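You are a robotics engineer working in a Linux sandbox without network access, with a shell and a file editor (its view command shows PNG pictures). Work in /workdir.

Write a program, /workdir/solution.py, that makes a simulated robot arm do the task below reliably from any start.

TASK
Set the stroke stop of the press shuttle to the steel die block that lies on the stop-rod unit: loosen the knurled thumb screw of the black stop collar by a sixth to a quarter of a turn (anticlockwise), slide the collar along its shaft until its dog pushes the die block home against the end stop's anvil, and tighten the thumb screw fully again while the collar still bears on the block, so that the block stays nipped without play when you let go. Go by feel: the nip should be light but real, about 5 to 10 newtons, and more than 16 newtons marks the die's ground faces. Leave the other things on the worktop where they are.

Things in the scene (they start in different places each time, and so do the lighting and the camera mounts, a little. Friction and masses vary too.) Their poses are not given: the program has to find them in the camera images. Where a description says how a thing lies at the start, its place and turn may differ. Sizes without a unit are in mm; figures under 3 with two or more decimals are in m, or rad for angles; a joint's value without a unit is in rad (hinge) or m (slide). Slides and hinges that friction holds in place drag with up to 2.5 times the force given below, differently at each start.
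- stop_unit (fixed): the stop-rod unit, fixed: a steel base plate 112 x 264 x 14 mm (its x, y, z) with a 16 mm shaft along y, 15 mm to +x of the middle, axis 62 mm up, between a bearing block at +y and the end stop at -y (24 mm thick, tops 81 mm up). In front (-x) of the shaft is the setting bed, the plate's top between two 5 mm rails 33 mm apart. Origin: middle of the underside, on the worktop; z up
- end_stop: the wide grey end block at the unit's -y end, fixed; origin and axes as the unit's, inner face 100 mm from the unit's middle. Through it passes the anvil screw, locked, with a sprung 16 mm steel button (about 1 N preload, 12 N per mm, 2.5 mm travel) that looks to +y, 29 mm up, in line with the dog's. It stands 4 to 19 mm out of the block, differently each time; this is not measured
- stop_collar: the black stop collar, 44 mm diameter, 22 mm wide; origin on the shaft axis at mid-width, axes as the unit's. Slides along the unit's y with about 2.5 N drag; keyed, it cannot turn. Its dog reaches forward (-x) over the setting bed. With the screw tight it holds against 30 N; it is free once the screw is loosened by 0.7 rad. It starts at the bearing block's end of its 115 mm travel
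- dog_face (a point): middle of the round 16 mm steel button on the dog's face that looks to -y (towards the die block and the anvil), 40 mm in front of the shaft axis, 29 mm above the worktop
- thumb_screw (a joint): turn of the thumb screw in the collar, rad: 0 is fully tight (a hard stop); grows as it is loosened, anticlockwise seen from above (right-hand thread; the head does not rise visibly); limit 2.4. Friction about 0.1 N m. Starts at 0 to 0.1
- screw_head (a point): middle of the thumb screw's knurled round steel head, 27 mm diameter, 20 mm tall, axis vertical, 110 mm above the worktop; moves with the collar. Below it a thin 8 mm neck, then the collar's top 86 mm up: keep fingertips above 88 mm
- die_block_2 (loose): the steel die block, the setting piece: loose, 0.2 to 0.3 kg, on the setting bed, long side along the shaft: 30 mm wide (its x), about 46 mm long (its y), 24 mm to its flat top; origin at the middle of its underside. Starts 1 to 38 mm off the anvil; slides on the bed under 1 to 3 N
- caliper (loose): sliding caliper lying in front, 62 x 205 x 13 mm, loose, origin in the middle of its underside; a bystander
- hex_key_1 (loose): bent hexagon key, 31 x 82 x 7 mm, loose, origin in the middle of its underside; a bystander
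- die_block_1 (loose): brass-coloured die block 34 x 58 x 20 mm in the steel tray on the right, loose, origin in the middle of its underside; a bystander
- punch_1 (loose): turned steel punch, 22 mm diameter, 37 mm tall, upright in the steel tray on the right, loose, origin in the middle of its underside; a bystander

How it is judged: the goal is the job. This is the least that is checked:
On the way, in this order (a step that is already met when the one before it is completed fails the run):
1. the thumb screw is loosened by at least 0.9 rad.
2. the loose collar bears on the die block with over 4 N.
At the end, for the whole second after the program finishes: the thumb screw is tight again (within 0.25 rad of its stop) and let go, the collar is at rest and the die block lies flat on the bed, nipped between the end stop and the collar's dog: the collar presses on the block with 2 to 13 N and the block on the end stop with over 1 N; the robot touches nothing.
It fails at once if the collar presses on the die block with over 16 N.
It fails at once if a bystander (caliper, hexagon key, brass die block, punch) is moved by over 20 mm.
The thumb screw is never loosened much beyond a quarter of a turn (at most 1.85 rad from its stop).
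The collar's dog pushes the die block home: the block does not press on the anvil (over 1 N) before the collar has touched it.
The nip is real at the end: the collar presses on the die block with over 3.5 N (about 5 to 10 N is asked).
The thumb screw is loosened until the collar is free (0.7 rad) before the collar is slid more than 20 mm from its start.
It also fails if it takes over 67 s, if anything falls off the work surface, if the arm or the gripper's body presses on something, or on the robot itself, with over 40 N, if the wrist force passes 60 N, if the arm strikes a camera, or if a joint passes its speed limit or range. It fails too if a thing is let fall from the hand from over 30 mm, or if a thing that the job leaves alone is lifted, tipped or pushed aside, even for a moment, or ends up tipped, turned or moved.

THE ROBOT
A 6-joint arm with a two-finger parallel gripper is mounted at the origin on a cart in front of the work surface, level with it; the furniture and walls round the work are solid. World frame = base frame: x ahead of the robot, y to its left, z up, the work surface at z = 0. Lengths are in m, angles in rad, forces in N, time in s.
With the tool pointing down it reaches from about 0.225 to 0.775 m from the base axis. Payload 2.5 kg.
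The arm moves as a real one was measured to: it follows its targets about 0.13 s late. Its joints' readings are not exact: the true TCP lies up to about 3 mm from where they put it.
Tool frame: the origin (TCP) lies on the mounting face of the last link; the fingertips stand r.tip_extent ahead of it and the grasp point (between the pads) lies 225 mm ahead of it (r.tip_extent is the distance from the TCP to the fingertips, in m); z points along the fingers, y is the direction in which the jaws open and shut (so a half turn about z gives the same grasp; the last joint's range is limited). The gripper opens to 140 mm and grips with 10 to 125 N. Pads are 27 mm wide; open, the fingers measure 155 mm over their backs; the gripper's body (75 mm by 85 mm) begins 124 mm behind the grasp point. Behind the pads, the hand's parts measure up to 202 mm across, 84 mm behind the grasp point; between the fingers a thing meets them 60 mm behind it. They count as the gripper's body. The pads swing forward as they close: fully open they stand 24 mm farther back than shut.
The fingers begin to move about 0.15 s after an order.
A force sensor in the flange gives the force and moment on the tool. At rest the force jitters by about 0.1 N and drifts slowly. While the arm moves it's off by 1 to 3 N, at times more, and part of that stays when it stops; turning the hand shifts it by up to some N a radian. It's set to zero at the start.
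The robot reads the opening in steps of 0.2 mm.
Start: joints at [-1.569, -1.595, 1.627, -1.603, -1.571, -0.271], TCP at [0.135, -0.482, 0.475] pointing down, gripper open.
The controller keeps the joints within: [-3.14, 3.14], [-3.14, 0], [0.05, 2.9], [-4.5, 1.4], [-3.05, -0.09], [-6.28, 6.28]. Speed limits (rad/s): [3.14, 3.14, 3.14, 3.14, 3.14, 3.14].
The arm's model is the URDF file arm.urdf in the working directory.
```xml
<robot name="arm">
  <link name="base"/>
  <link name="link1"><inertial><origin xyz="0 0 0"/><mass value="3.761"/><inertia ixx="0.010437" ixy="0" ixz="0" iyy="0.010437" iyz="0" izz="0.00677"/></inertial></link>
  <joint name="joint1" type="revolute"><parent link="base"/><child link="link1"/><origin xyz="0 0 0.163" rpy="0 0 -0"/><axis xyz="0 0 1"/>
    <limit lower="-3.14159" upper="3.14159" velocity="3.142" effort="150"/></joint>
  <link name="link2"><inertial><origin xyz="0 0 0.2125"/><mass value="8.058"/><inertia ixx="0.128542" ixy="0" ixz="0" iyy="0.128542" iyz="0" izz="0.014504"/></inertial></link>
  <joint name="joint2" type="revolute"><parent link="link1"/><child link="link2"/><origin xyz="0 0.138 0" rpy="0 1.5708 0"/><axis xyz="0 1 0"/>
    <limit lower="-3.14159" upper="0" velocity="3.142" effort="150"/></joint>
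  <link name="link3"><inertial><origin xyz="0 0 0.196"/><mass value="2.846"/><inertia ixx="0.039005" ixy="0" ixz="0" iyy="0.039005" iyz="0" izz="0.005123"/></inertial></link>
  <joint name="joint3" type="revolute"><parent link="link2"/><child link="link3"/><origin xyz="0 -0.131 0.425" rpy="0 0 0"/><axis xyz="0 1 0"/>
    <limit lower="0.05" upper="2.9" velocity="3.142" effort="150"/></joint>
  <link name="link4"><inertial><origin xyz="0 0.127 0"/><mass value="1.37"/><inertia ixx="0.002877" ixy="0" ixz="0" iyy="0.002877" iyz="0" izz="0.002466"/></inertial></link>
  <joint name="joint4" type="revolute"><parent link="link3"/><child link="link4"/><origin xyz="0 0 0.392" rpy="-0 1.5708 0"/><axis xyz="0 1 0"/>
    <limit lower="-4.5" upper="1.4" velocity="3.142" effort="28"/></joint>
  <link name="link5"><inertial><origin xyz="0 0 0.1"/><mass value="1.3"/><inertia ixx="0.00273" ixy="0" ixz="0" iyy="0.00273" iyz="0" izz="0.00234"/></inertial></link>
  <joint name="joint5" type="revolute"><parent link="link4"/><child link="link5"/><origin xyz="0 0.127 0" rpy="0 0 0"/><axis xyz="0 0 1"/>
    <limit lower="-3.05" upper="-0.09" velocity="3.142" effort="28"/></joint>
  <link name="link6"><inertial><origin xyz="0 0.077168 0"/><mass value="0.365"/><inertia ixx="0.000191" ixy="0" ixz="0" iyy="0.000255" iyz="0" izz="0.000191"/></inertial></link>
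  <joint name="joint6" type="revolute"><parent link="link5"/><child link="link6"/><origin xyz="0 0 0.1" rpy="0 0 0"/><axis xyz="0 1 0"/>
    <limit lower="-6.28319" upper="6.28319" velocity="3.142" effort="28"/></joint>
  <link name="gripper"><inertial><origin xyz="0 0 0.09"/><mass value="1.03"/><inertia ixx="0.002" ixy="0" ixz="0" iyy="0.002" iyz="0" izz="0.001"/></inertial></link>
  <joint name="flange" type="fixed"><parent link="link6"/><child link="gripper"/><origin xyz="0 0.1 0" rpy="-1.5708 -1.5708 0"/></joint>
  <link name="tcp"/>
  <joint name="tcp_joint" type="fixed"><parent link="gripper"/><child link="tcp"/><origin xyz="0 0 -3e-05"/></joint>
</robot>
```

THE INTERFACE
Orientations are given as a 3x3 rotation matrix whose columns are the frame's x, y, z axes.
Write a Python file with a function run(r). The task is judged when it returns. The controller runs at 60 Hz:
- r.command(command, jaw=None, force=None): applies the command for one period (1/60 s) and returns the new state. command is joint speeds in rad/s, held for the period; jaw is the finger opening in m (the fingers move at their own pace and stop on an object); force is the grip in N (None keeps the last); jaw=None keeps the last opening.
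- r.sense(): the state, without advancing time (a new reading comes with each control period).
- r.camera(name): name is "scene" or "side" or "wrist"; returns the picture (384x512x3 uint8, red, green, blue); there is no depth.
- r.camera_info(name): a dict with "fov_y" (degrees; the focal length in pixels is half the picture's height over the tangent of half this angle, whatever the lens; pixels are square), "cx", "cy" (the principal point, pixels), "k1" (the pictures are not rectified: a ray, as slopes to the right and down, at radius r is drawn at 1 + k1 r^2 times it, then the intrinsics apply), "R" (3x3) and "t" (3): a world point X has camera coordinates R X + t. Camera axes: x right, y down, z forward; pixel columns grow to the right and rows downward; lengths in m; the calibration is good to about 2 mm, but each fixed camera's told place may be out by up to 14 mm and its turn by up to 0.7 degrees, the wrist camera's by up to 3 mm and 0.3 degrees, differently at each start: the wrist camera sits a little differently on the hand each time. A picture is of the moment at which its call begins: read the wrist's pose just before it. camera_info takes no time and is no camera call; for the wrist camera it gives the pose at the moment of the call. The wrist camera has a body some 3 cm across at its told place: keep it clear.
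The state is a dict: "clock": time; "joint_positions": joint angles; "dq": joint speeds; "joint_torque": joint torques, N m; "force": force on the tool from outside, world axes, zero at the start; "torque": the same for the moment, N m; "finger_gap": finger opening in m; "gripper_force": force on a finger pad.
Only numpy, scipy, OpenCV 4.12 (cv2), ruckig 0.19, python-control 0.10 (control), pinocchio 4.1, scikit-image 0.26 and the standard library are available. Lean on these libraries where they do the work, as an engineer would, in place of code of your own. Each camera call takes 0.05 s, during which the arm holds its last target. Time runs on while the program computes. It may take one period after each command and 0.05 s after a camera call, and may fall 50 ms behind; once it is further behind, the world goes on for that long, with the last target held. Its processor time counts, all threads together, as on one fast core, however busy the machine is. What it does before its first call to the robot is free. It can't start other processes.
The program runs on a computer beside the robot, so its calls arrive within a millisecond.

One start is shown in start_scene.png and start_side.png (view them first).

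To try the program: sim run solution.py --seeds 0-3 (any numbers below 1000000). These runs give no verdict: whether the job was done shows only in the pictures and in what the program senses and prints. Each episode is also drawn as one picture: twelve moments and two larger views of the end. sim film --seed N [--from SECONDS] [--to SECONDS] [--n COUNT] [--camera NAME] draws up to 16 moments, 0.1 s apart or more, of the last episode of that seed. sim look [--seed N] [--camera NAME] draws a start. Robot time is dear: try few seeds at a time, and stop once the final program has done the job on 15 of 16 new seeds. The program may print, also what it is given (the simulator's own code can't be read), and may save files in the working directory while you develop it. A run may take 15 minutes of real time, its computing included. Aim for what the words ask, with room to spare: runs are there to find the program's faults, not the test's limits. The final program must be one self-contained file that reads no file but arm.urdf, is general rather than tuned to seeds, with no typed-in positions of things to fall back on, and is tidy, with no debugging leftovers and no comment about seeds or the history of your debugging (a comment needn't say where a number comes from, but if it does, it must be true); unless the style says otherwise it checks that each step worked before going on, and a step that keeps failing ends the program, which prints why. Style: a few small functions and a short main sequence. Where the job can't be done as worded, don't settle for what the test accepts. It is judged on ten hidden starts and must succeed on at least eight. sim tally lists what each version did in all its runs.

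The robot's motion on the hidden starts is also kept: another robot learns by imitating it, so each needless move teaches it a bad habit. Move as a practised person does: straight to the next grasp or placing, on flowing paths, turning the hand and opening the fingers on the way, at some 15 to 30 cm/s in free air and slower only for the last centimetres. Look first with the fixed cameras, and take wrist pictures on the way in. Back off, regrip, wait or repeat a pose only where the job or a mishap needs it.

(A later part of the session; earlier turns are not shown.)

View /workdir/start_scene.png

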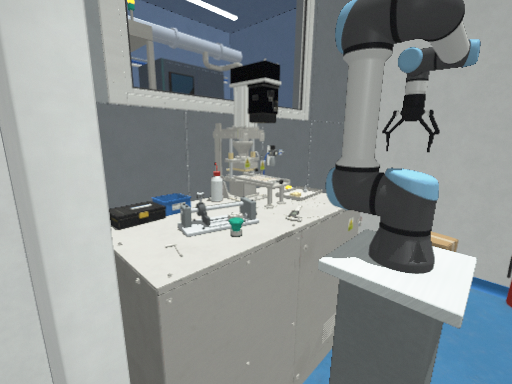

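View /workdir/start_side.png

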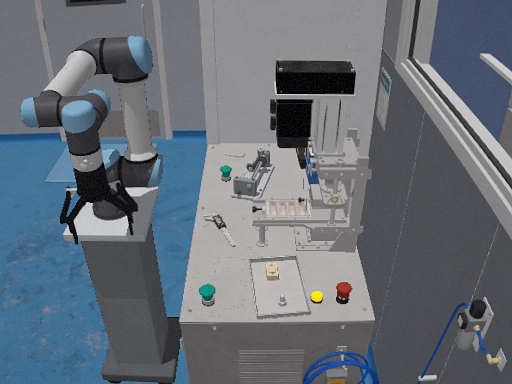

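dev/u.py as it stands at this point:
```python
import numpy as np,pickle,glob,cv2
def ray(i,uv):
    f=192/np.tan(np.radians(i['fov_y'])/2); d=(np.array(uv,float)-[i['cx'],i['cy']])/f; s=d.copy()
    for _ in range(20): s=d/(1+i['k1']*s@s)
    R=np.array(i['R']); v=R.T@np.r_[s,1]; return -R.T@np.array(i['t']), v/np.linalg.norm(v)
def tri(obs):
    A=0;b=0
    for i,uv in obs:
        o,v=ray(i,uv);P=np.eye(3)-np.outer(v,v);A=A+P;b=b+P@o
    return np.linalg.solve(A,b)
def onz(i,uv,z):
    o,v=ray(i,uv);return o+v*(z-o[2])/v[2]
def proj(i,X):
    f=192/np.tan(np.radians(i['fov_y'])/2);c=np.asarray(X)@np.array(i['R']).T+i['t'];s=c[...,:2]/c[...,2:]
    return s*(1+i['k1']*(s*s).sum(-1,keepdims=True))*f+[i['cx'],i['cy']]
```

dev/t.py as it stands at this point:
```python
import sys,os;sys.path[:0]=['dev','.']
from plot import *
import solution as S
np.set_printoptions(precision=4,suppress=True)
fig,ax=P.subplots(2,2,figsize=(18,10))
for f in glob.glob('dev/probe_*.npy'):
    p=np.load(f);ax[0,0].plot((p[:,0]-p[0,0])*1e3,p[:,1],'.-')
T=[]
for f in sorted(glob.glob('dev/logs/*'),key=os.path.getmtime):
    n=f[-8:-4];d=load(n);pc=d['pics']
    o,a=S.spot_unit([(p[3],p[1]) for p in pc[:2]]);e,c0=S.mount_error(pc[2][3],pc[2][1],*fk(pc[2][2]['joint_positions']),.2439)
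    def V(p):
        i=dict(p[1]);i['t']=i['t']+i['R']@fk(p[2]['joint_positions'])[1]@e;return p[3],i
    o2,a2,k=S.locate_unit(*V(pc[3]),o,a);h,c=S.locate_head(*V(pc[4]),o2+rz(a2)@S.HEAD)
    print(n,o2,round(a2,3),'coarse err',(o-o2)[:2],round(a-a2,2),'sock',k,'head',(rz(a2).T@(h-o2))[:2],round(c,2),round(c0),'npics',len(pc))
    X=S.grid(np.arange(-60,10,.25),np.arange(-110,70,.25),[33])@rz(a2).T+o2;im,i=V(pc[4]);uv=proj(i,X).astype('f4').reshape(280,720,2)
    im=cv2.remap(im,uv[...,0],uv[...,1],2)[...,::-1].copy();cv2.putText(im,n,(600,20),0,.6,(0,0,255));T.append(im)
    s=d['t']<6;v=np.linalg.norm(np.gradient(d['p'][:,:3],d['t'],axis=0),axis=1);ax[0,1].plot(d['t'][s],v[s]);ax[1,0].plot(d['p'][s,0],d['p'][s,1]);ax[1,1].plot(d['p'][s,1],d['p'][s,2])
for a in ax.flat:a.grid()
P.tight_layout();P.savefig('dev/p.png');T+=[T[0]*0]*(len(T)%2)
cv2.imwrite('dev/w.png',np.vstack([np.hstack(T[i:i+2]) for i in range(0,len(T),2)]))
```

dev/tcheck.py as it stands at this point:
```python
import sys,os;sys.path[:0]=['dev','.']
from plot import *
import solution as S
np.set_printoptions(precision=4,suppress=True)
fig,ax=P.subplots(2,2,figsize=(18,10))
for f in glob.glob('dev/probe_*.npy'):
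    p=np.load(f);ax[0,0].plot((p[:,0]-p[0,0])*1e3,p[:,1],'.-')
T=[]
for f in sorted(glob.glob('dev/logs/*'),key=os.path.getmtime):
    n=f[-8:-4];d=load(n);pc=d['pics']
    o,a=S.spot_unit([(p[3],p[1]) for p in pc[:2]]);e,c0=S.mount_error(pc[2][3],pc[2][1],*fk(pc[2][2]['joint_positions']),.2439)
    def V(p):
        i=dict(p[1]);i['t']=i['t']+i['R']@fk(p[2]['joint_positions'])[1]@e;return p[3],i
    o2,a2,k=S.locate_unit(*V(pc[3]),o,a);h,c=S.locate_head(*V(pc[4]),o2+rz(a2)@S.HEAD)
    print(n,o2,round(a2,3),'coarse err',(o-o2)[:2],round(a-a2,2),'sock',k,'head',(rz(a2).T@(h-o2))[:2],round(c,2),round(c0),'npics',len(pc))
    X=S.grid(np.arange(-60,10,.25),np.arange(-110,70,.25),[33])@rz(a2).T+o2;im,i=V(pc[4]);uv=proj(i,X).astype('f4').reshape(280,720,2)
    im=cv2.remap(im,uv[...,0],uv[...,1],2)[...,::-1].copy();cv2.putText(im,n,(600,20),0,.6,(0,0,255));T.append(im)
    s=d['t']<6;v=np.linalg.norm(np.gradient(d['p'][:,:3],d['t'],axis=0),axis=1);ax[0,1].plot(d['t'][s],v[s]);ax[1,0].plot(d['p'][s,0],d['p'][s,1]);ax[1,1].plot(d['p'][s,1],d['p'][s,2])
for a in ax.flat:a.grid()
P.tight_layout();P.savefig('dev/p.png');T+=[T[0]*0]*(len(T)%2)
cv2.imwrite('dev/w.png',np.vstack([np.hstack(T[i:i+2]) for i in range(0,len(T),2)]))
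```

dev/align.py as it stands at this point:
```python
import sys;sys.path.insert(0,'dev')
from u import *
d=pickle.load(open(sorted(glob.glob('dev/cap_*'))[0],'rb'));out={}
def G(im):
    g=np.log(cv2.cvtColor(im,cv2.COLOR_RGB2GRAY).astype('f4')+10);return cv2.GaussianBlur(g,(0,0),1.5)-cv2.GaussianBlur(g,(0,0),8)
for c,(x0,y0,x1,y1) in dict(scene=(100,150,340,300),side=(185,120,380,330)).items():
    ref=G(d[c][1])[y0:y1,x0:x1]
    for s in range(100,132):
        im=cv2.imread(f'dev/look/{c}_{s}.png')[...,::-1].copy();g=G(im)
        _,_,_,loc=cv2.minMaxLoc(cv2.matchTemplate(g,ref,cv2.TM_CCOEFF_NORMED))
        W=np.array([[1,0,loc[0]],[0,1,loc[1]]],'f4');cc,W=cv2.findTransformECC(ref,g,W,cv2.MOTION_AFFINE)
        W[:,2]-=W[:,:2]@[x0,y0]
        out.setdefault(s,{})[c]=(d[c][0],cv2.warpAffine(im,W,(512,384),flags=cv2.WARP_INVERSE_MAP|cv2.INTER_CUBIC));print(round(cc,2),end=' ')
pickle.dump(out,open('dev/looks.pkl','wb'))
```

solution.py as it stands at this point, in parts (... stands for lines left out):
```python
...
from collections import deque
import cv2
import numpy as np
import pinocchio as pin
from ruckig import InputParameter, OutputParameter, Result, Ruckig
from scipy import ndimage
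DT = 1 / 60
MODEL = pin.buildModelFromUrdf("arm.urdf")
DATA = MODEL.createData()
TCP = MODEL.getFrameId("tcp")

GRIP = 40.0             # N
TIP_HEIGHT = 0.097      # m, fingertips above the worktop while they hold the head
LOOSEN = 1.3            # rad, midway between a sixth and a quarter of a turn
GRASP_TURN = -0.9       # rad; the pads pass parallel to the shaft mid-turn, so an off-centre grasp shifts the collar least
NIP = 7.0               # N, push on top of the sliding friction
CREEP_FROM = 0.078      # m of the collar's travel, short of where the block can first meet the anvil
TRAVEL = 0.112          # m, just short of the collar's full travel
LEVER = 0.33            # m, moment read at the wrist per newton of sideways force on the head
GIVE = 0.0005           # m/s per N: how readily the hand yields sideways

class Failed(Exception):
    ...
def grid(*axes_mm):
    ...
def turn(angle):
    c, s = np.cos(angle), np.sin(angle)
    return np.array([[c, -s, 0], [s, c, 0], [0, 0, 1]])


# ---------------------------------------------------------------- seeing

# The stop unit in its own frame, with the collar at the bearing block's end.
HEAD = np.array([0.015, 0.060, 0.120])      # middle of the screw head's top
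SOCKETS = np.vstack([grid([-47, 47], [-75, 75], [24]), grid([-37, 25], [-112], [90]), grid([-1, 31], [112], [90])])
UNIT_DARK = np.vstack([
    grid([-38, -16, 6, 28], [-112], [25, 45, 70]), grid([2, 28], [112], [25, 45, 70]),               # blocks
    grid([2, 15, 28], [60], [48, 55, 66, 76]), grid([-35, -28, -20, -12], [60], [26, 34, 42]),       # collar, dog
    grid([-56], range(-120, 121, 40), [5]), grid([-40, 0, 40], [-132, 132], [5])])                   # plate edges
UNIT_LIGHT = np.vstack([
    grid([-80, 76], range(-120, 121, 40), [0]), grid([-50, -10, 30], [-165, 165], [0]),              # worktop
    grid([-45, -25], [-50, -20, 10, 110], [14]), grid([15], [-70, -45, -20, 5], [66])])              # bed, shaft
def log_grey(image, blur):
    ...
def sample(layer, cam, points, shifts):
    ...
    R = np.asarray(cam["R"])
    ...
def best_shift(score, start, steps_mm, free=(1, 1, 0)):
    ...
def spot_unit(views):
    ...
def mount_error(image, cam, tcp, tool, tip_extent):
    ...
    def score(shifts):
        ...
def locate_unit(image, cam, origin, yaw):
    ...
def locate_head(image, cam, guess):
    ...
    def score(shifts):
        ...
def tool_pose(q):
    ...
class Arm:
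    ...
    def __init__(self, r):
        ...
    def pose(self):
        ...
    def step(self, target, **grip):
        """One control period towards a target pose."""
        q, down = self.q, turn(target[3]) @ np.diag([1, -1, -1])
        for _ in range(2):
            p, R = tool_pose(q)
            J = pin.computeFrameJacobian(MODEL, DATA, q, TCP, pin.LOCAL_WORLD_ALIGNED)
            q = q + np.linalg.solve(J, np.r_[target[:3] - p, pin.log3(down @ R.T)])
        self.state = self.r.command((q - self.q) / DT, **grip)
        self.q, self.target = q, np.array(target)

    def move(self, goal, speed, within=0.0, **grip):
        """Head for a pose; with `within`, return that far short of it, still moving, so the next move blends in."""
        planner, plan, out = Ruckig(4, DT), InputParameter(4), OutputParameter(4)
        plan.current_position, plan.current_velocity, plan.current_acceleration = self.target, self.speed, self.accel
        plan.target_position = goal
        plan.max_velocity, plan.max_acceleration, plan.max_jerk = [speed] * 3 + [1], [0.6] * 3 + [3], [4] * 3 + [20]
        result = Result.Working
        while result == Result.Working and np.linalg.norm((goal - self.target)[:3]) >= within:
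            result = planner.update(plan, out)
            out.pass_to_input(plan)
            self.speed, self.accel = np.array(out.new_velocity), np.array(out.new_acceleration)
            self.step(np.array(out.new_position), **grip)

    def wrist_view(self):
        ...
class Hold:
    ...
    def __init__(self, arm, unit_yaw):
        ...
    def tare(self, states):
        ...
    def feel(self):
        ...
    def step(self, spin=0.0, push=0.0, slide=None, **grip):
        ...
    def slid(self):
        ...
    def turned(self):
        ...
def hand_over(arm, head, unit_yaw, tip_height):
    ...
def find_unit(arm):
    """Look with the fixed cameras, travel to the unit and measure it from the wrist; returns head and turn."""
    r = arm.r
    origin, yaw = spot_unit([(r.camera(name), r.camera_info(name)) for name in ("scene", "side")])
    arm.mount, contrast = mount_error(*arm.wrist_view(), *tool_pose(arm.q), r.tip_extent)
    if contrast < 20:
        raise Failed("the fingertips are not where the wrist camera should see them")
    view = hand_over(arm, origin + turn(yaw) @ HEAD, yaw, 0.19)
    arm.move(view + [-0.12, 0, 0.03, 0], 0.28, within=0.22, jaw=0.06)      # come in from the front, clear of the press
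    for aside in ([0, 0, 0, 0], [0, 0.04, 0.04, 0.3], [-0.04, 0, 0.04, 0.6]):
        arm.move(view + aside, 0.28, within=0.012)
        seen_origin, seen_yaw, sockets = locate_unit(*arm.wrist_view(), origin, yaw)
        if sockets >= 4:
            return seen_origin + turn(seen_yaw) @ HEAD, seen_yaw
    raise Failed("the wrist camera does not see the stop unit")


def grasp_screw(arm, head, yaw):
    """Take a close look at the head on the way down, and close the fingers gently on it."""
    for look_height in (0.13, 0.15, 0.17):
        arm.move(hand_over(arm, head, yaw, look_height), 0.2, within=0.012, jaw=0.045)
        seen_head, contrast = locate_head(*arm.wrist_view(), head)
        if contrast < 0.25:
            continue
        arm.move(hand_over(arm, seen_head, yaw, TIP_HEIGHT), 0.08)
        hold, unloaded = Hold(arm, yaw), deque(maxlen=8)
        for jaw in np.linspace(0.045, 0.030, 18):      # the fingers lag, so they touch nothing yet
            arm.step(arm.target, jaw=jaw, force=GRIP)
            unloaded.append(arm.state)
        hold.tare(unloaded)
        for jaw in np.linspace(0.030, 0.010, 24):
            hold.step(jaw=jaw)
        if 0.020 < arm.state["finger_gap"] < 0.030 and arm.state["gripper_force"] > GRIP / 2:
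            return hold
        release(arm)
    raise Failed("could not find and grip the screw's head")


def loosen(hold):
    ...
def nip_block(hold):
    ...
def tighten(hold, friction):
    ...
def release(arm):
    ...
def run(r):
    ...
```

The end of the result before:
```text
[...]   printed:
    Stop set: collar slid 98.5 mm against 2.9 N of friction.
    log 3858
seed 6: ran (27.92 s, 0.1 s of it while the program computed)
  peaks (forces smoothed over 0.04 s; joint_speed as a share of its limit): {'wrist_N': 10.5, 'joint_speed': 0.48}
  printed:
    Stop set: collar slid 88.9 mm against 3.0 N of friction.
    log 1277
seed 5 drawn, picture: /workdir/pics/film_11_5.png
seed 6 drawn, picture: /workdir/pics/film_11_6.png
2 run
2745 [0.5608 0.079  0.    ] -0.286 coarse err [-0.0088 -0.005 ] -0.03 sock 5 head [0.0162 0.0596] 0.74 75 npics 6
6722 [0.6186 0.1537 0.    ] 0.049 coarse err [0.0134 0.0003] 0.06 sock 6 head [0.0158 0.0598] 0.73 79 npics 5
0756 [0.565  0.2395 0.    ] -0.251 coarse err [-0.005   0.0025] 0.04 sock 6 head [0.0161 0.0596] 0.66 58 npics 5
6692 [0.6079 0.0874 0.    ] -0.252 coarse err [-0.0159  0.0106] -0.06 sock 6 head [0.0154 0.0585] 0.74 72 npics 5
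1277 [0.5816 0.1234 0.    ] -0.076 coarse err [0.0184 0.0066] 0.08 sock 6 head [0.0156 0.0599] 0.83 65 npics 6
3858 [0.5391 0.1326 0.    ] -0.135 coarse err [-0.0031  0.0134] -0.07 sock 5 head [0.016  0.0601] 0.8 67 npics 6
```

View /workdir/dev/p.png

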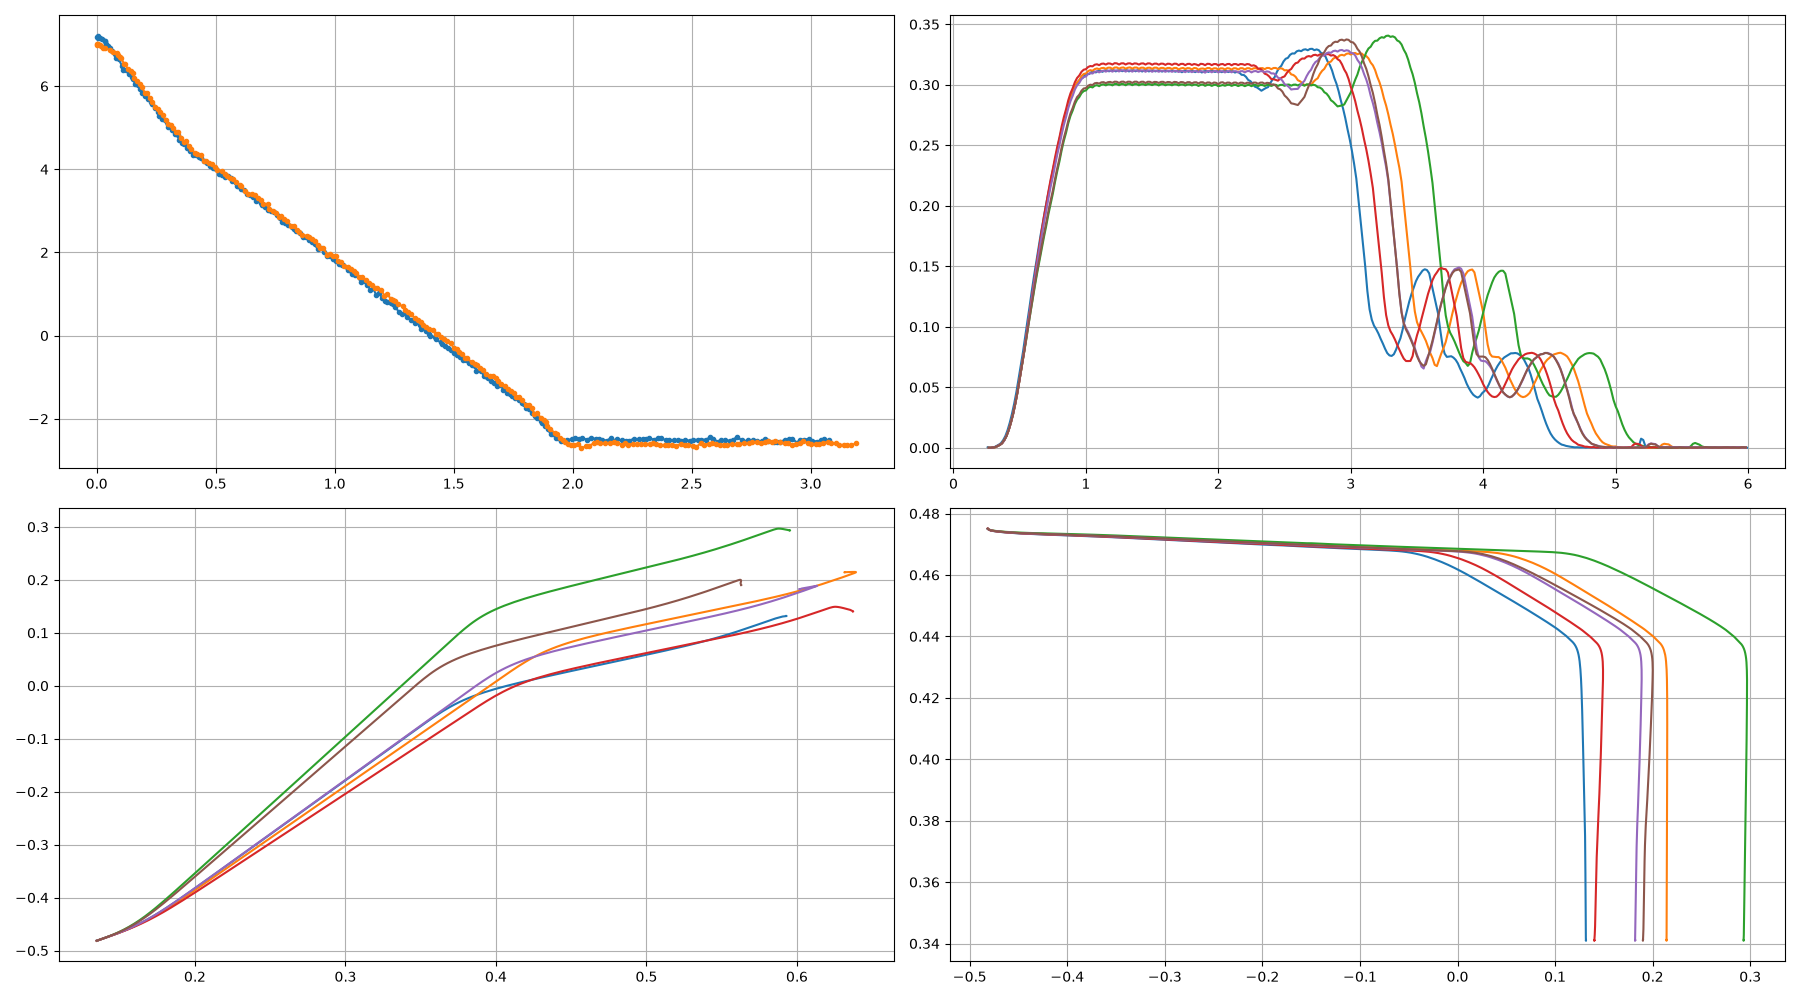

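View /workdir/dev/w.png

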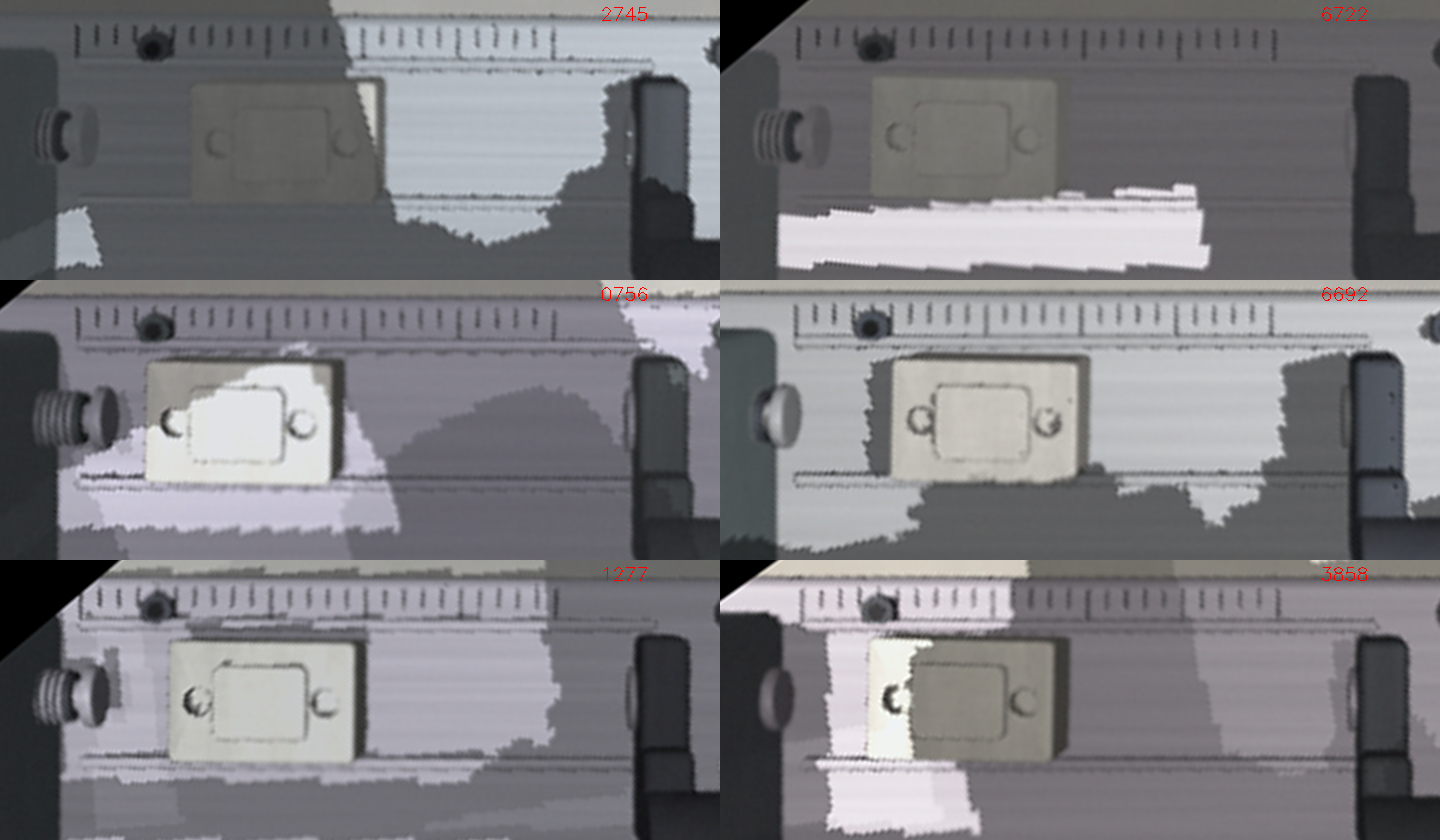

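```bash
cd /workdir; python - <<'E'
s=open('solution.py').read()
def rep(a,b):
    global s
    assert s.count(a)==1,a; s=s.replace(a,b)
rep("arm.move(view + [-0.12, 0, 0.03, 0], 0.28, within=0.22, jaw=0.06)","arm.move(view + [-0.07, 0, 0.04, 0], 0.25, within=0.22, jaw=0.06)")
rep("arm.move(view + aside, 0.28, within=0.012)","arm.move(view + aside, 0.22, within=0.015)")
rep("for look_height in (0.13, 0.15, 0.17):","for look_height in (0.125, 0.17, 0.2):")
rep("look_height), 0.2, within=0.012, jaw=0.045)","look_height), 0.12, within=0.02, jaw=0.045)")
rep("TIP_HEIGHT), 0.08)","TIP_HEIGHT), 0.09)")
rep("        self.q, self.target = q, np.array(target)\n","        self.q, self.target = q, np.array(target)\n        self.speed = self.accel = np.zeros(4)\n")
rep("""            self.speed, self.accel = np.array(out.new_velocity), np.array(out.new_acceleration)
            self.step(np.array(out.new_position), **grip)
""","""            self.step(np.array(out.new_position), **grip)
            self.speed, self.accel = np.array(out.new_velocity), np.array(out.new_acceleration)
""")
rep("# rad; the pads pass parallel to the shaft mid-turn, so an off-centre grasp shifts the collar least","# rad, so that the pads lie roughly along the shaft while the collar is loose")
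rep("HEAD = np.array([0.015, 0.060, 0.120])","HEAD = np.array([0.015, 0.060, 0.120])")
open('solution.py','w').write(s)
E
for s in $(seq 132 179); do for c in scene side; do f=$(sim look --seed $s --camera $c | awk '{print $2}'); mv $f dev/look/${c}_$s.png; done; done
sed -i 's/range(100,132)/range(100,180)/' dev/align.py; python dev/align.py >/dev/null
cat > dev/t.py <<'E'
import sys;sys.path[:0]=['dev','.']
from u import *
from solution import *
D=pickle.load(open('dev/looks.pkl','rb'));T=[];R=[]
for s,d in D.items():
    p,a=spot_unit([(d[c][1],d[c][0]) for c in ('scene','side')]);R.append((s,*(p+turn(a)@[.015,-.035,0])[:2],a))
    c='side';x,y=215,120
    im=cv2.resize(d[c][1][y:y+90,x:x+95,::-1],None,fx=2,fy=2,interpolation=2)
    for uv in proj(d[c][0],np.vstack([grid([-56,56],[-132,132],[14]),grid([15],[60],[110])])@turn(a).T+p): cv2.circle(im,tuple(((uv-[x,y])*2+.5).astype(int).tolist()),2,(0,0,255),-1)
    cv2.putText(im,str(s),(2,14),0,.5,(255,0,0));T.append(im)
cv2.imwrite('dev/w.png',np.vstack([np.hstack(T[i:i+10]) for i in range(0,80,10)]))
np.set_printoptions(precision=3,suppress=True);R=np.array(R);print(R.min(0),R.max(0));print(R[np.argsort(R[:,2]*.5-R[:,1])[:5]])
E
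python dev/t.py
```

View /workdir/dev/w.png

```text
[100.      0.507   0.031  -0.314] [179.      0.679   0.245   0.314]
[[133.      0.671   0.071   0.   ]
 [177.      0.679   0.095   0.   ]
 [163.      0.665   0.077   0.314]
 [178.      0.667   0.105   0.105]
 [135.      0.657   0.101   0.314]]
```

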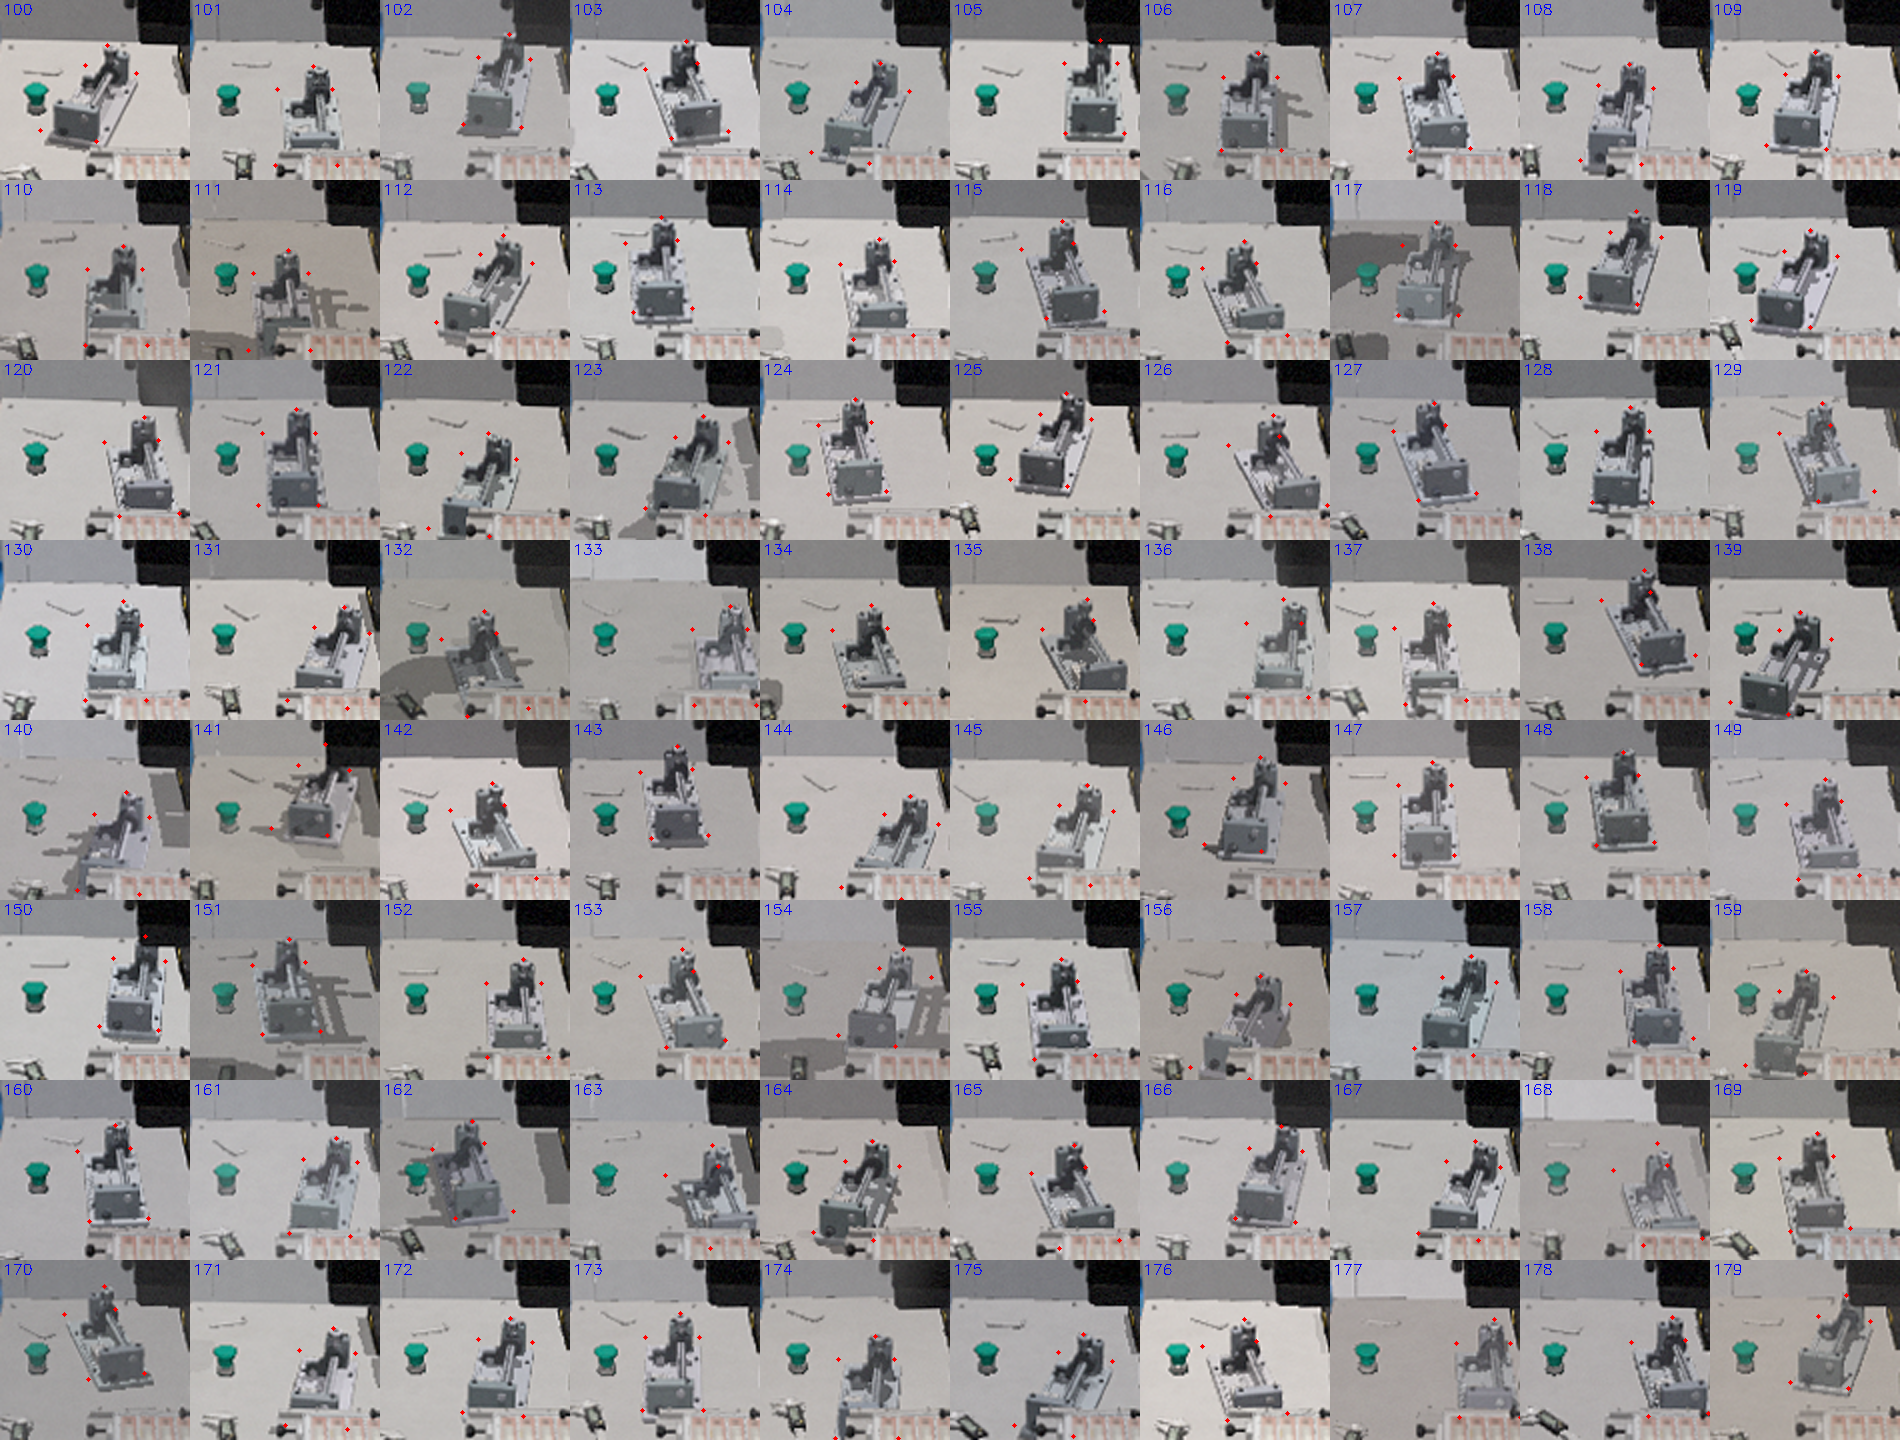

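```bash
cd /workdir; rm dev/logs/* dev/probe_*; cat solution.py dev/part_log.py | sed "s/name='%04d'%.*; print/name='%04d'%(int(abs(s.log[-1][1]['joint_positions'][0])*1e6)%10000); print/" > dev/logged.py; for s in 133 163 117 156; do sim run dev/logged.py --seeds $s; done; python dev/tcheck.py; cp dev/p.png dev/p2.png; python dev/plot.py $(ls -tr dev/logs | cut -c1-4 | paste -sd,)
```

View /workdir/dev/p.png

View /workdir/dev/p2.png

```text
seed 133: ran (17.56 s, 0.09 s of it while the program computed)
  peaks (forces smoothed over 0.04 s; joint_speed as a share of its limit): {'wrist_N': 9.79, 'joint_speed': 0.48}
  printed:
    Stop set: collar slid 90.8 mm against 3.1 N of friction.
    log 1360
seed 133 drawn, picture: /workdir/pics/film_12_133.png
1 run
seed 163: ran (17.86 s, 0.09 s of it while the program computed)
  peaks (forces smoothed over 0.04 s; joint_speed as a share of its limit): {'wrist_N': 9.78, 'joint_speed': 0.48}
  printed:
    Stop set: collar slid 91.6 mm against 2.9 N of friction.
    log 3424
seed 163 drawn, picture: /workdir/pics/film_13_163.png
1 run
seed 117: ran (18.82 s, 0.1 s of it while the program computed)
  peaks (forces smoothed over 0.04 s; joint_speed as a share of its limit): {'wrist_N': 9.55, 'joint_speed': 0.48}
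  printed:
    Stop set: collar slid 96.6 mm against 2.8 N of friction.
    log 8164
seed 117 drawn, picture: /workdir/pics/film_14_117.png
1 run
seed 156: ran (17.89 s, 0.09 s of it while the program computed)
  peaks (forces smoothed over 0.04 s; joint_speed as a share of its limit): {'wrist_N': 9.51, 'joint_speed': 0.48}
  printed:
    Stop set: collar slid 95.9 mm against 2.8 N of friction.
    log 0240
seed 156 drawn, picture: /workdir/pics/film_15_156.png
1 run
1360 [0.6615 0.1085 0.    ] 0.042 coarse err [ 0.0265 -0.0025] -0.04 sock 6 head [0.016  0.0607] 0.8 76 npics 5
3424 [0.6463 0.1067 0.    ] 0.178 coarse err [-0.0063  0.0153] 0.14 sock 7 head [0.0161 0.0603] 0.77 74 npics 5
8164 [0.5395 0.2042 0.    ] -0.088 coarse err [-0.0035 -0.0022] 0.09 sock 6 head [0.0164 0.0601] 0.81 84 npics 5
0240 [0.5575 0.0893 0.    ] -0.262 coarse err [ 0.0025 -0.0153] -0.05 sock 6 head [0.0149 0.0597] 0.77 81 npics 5
```

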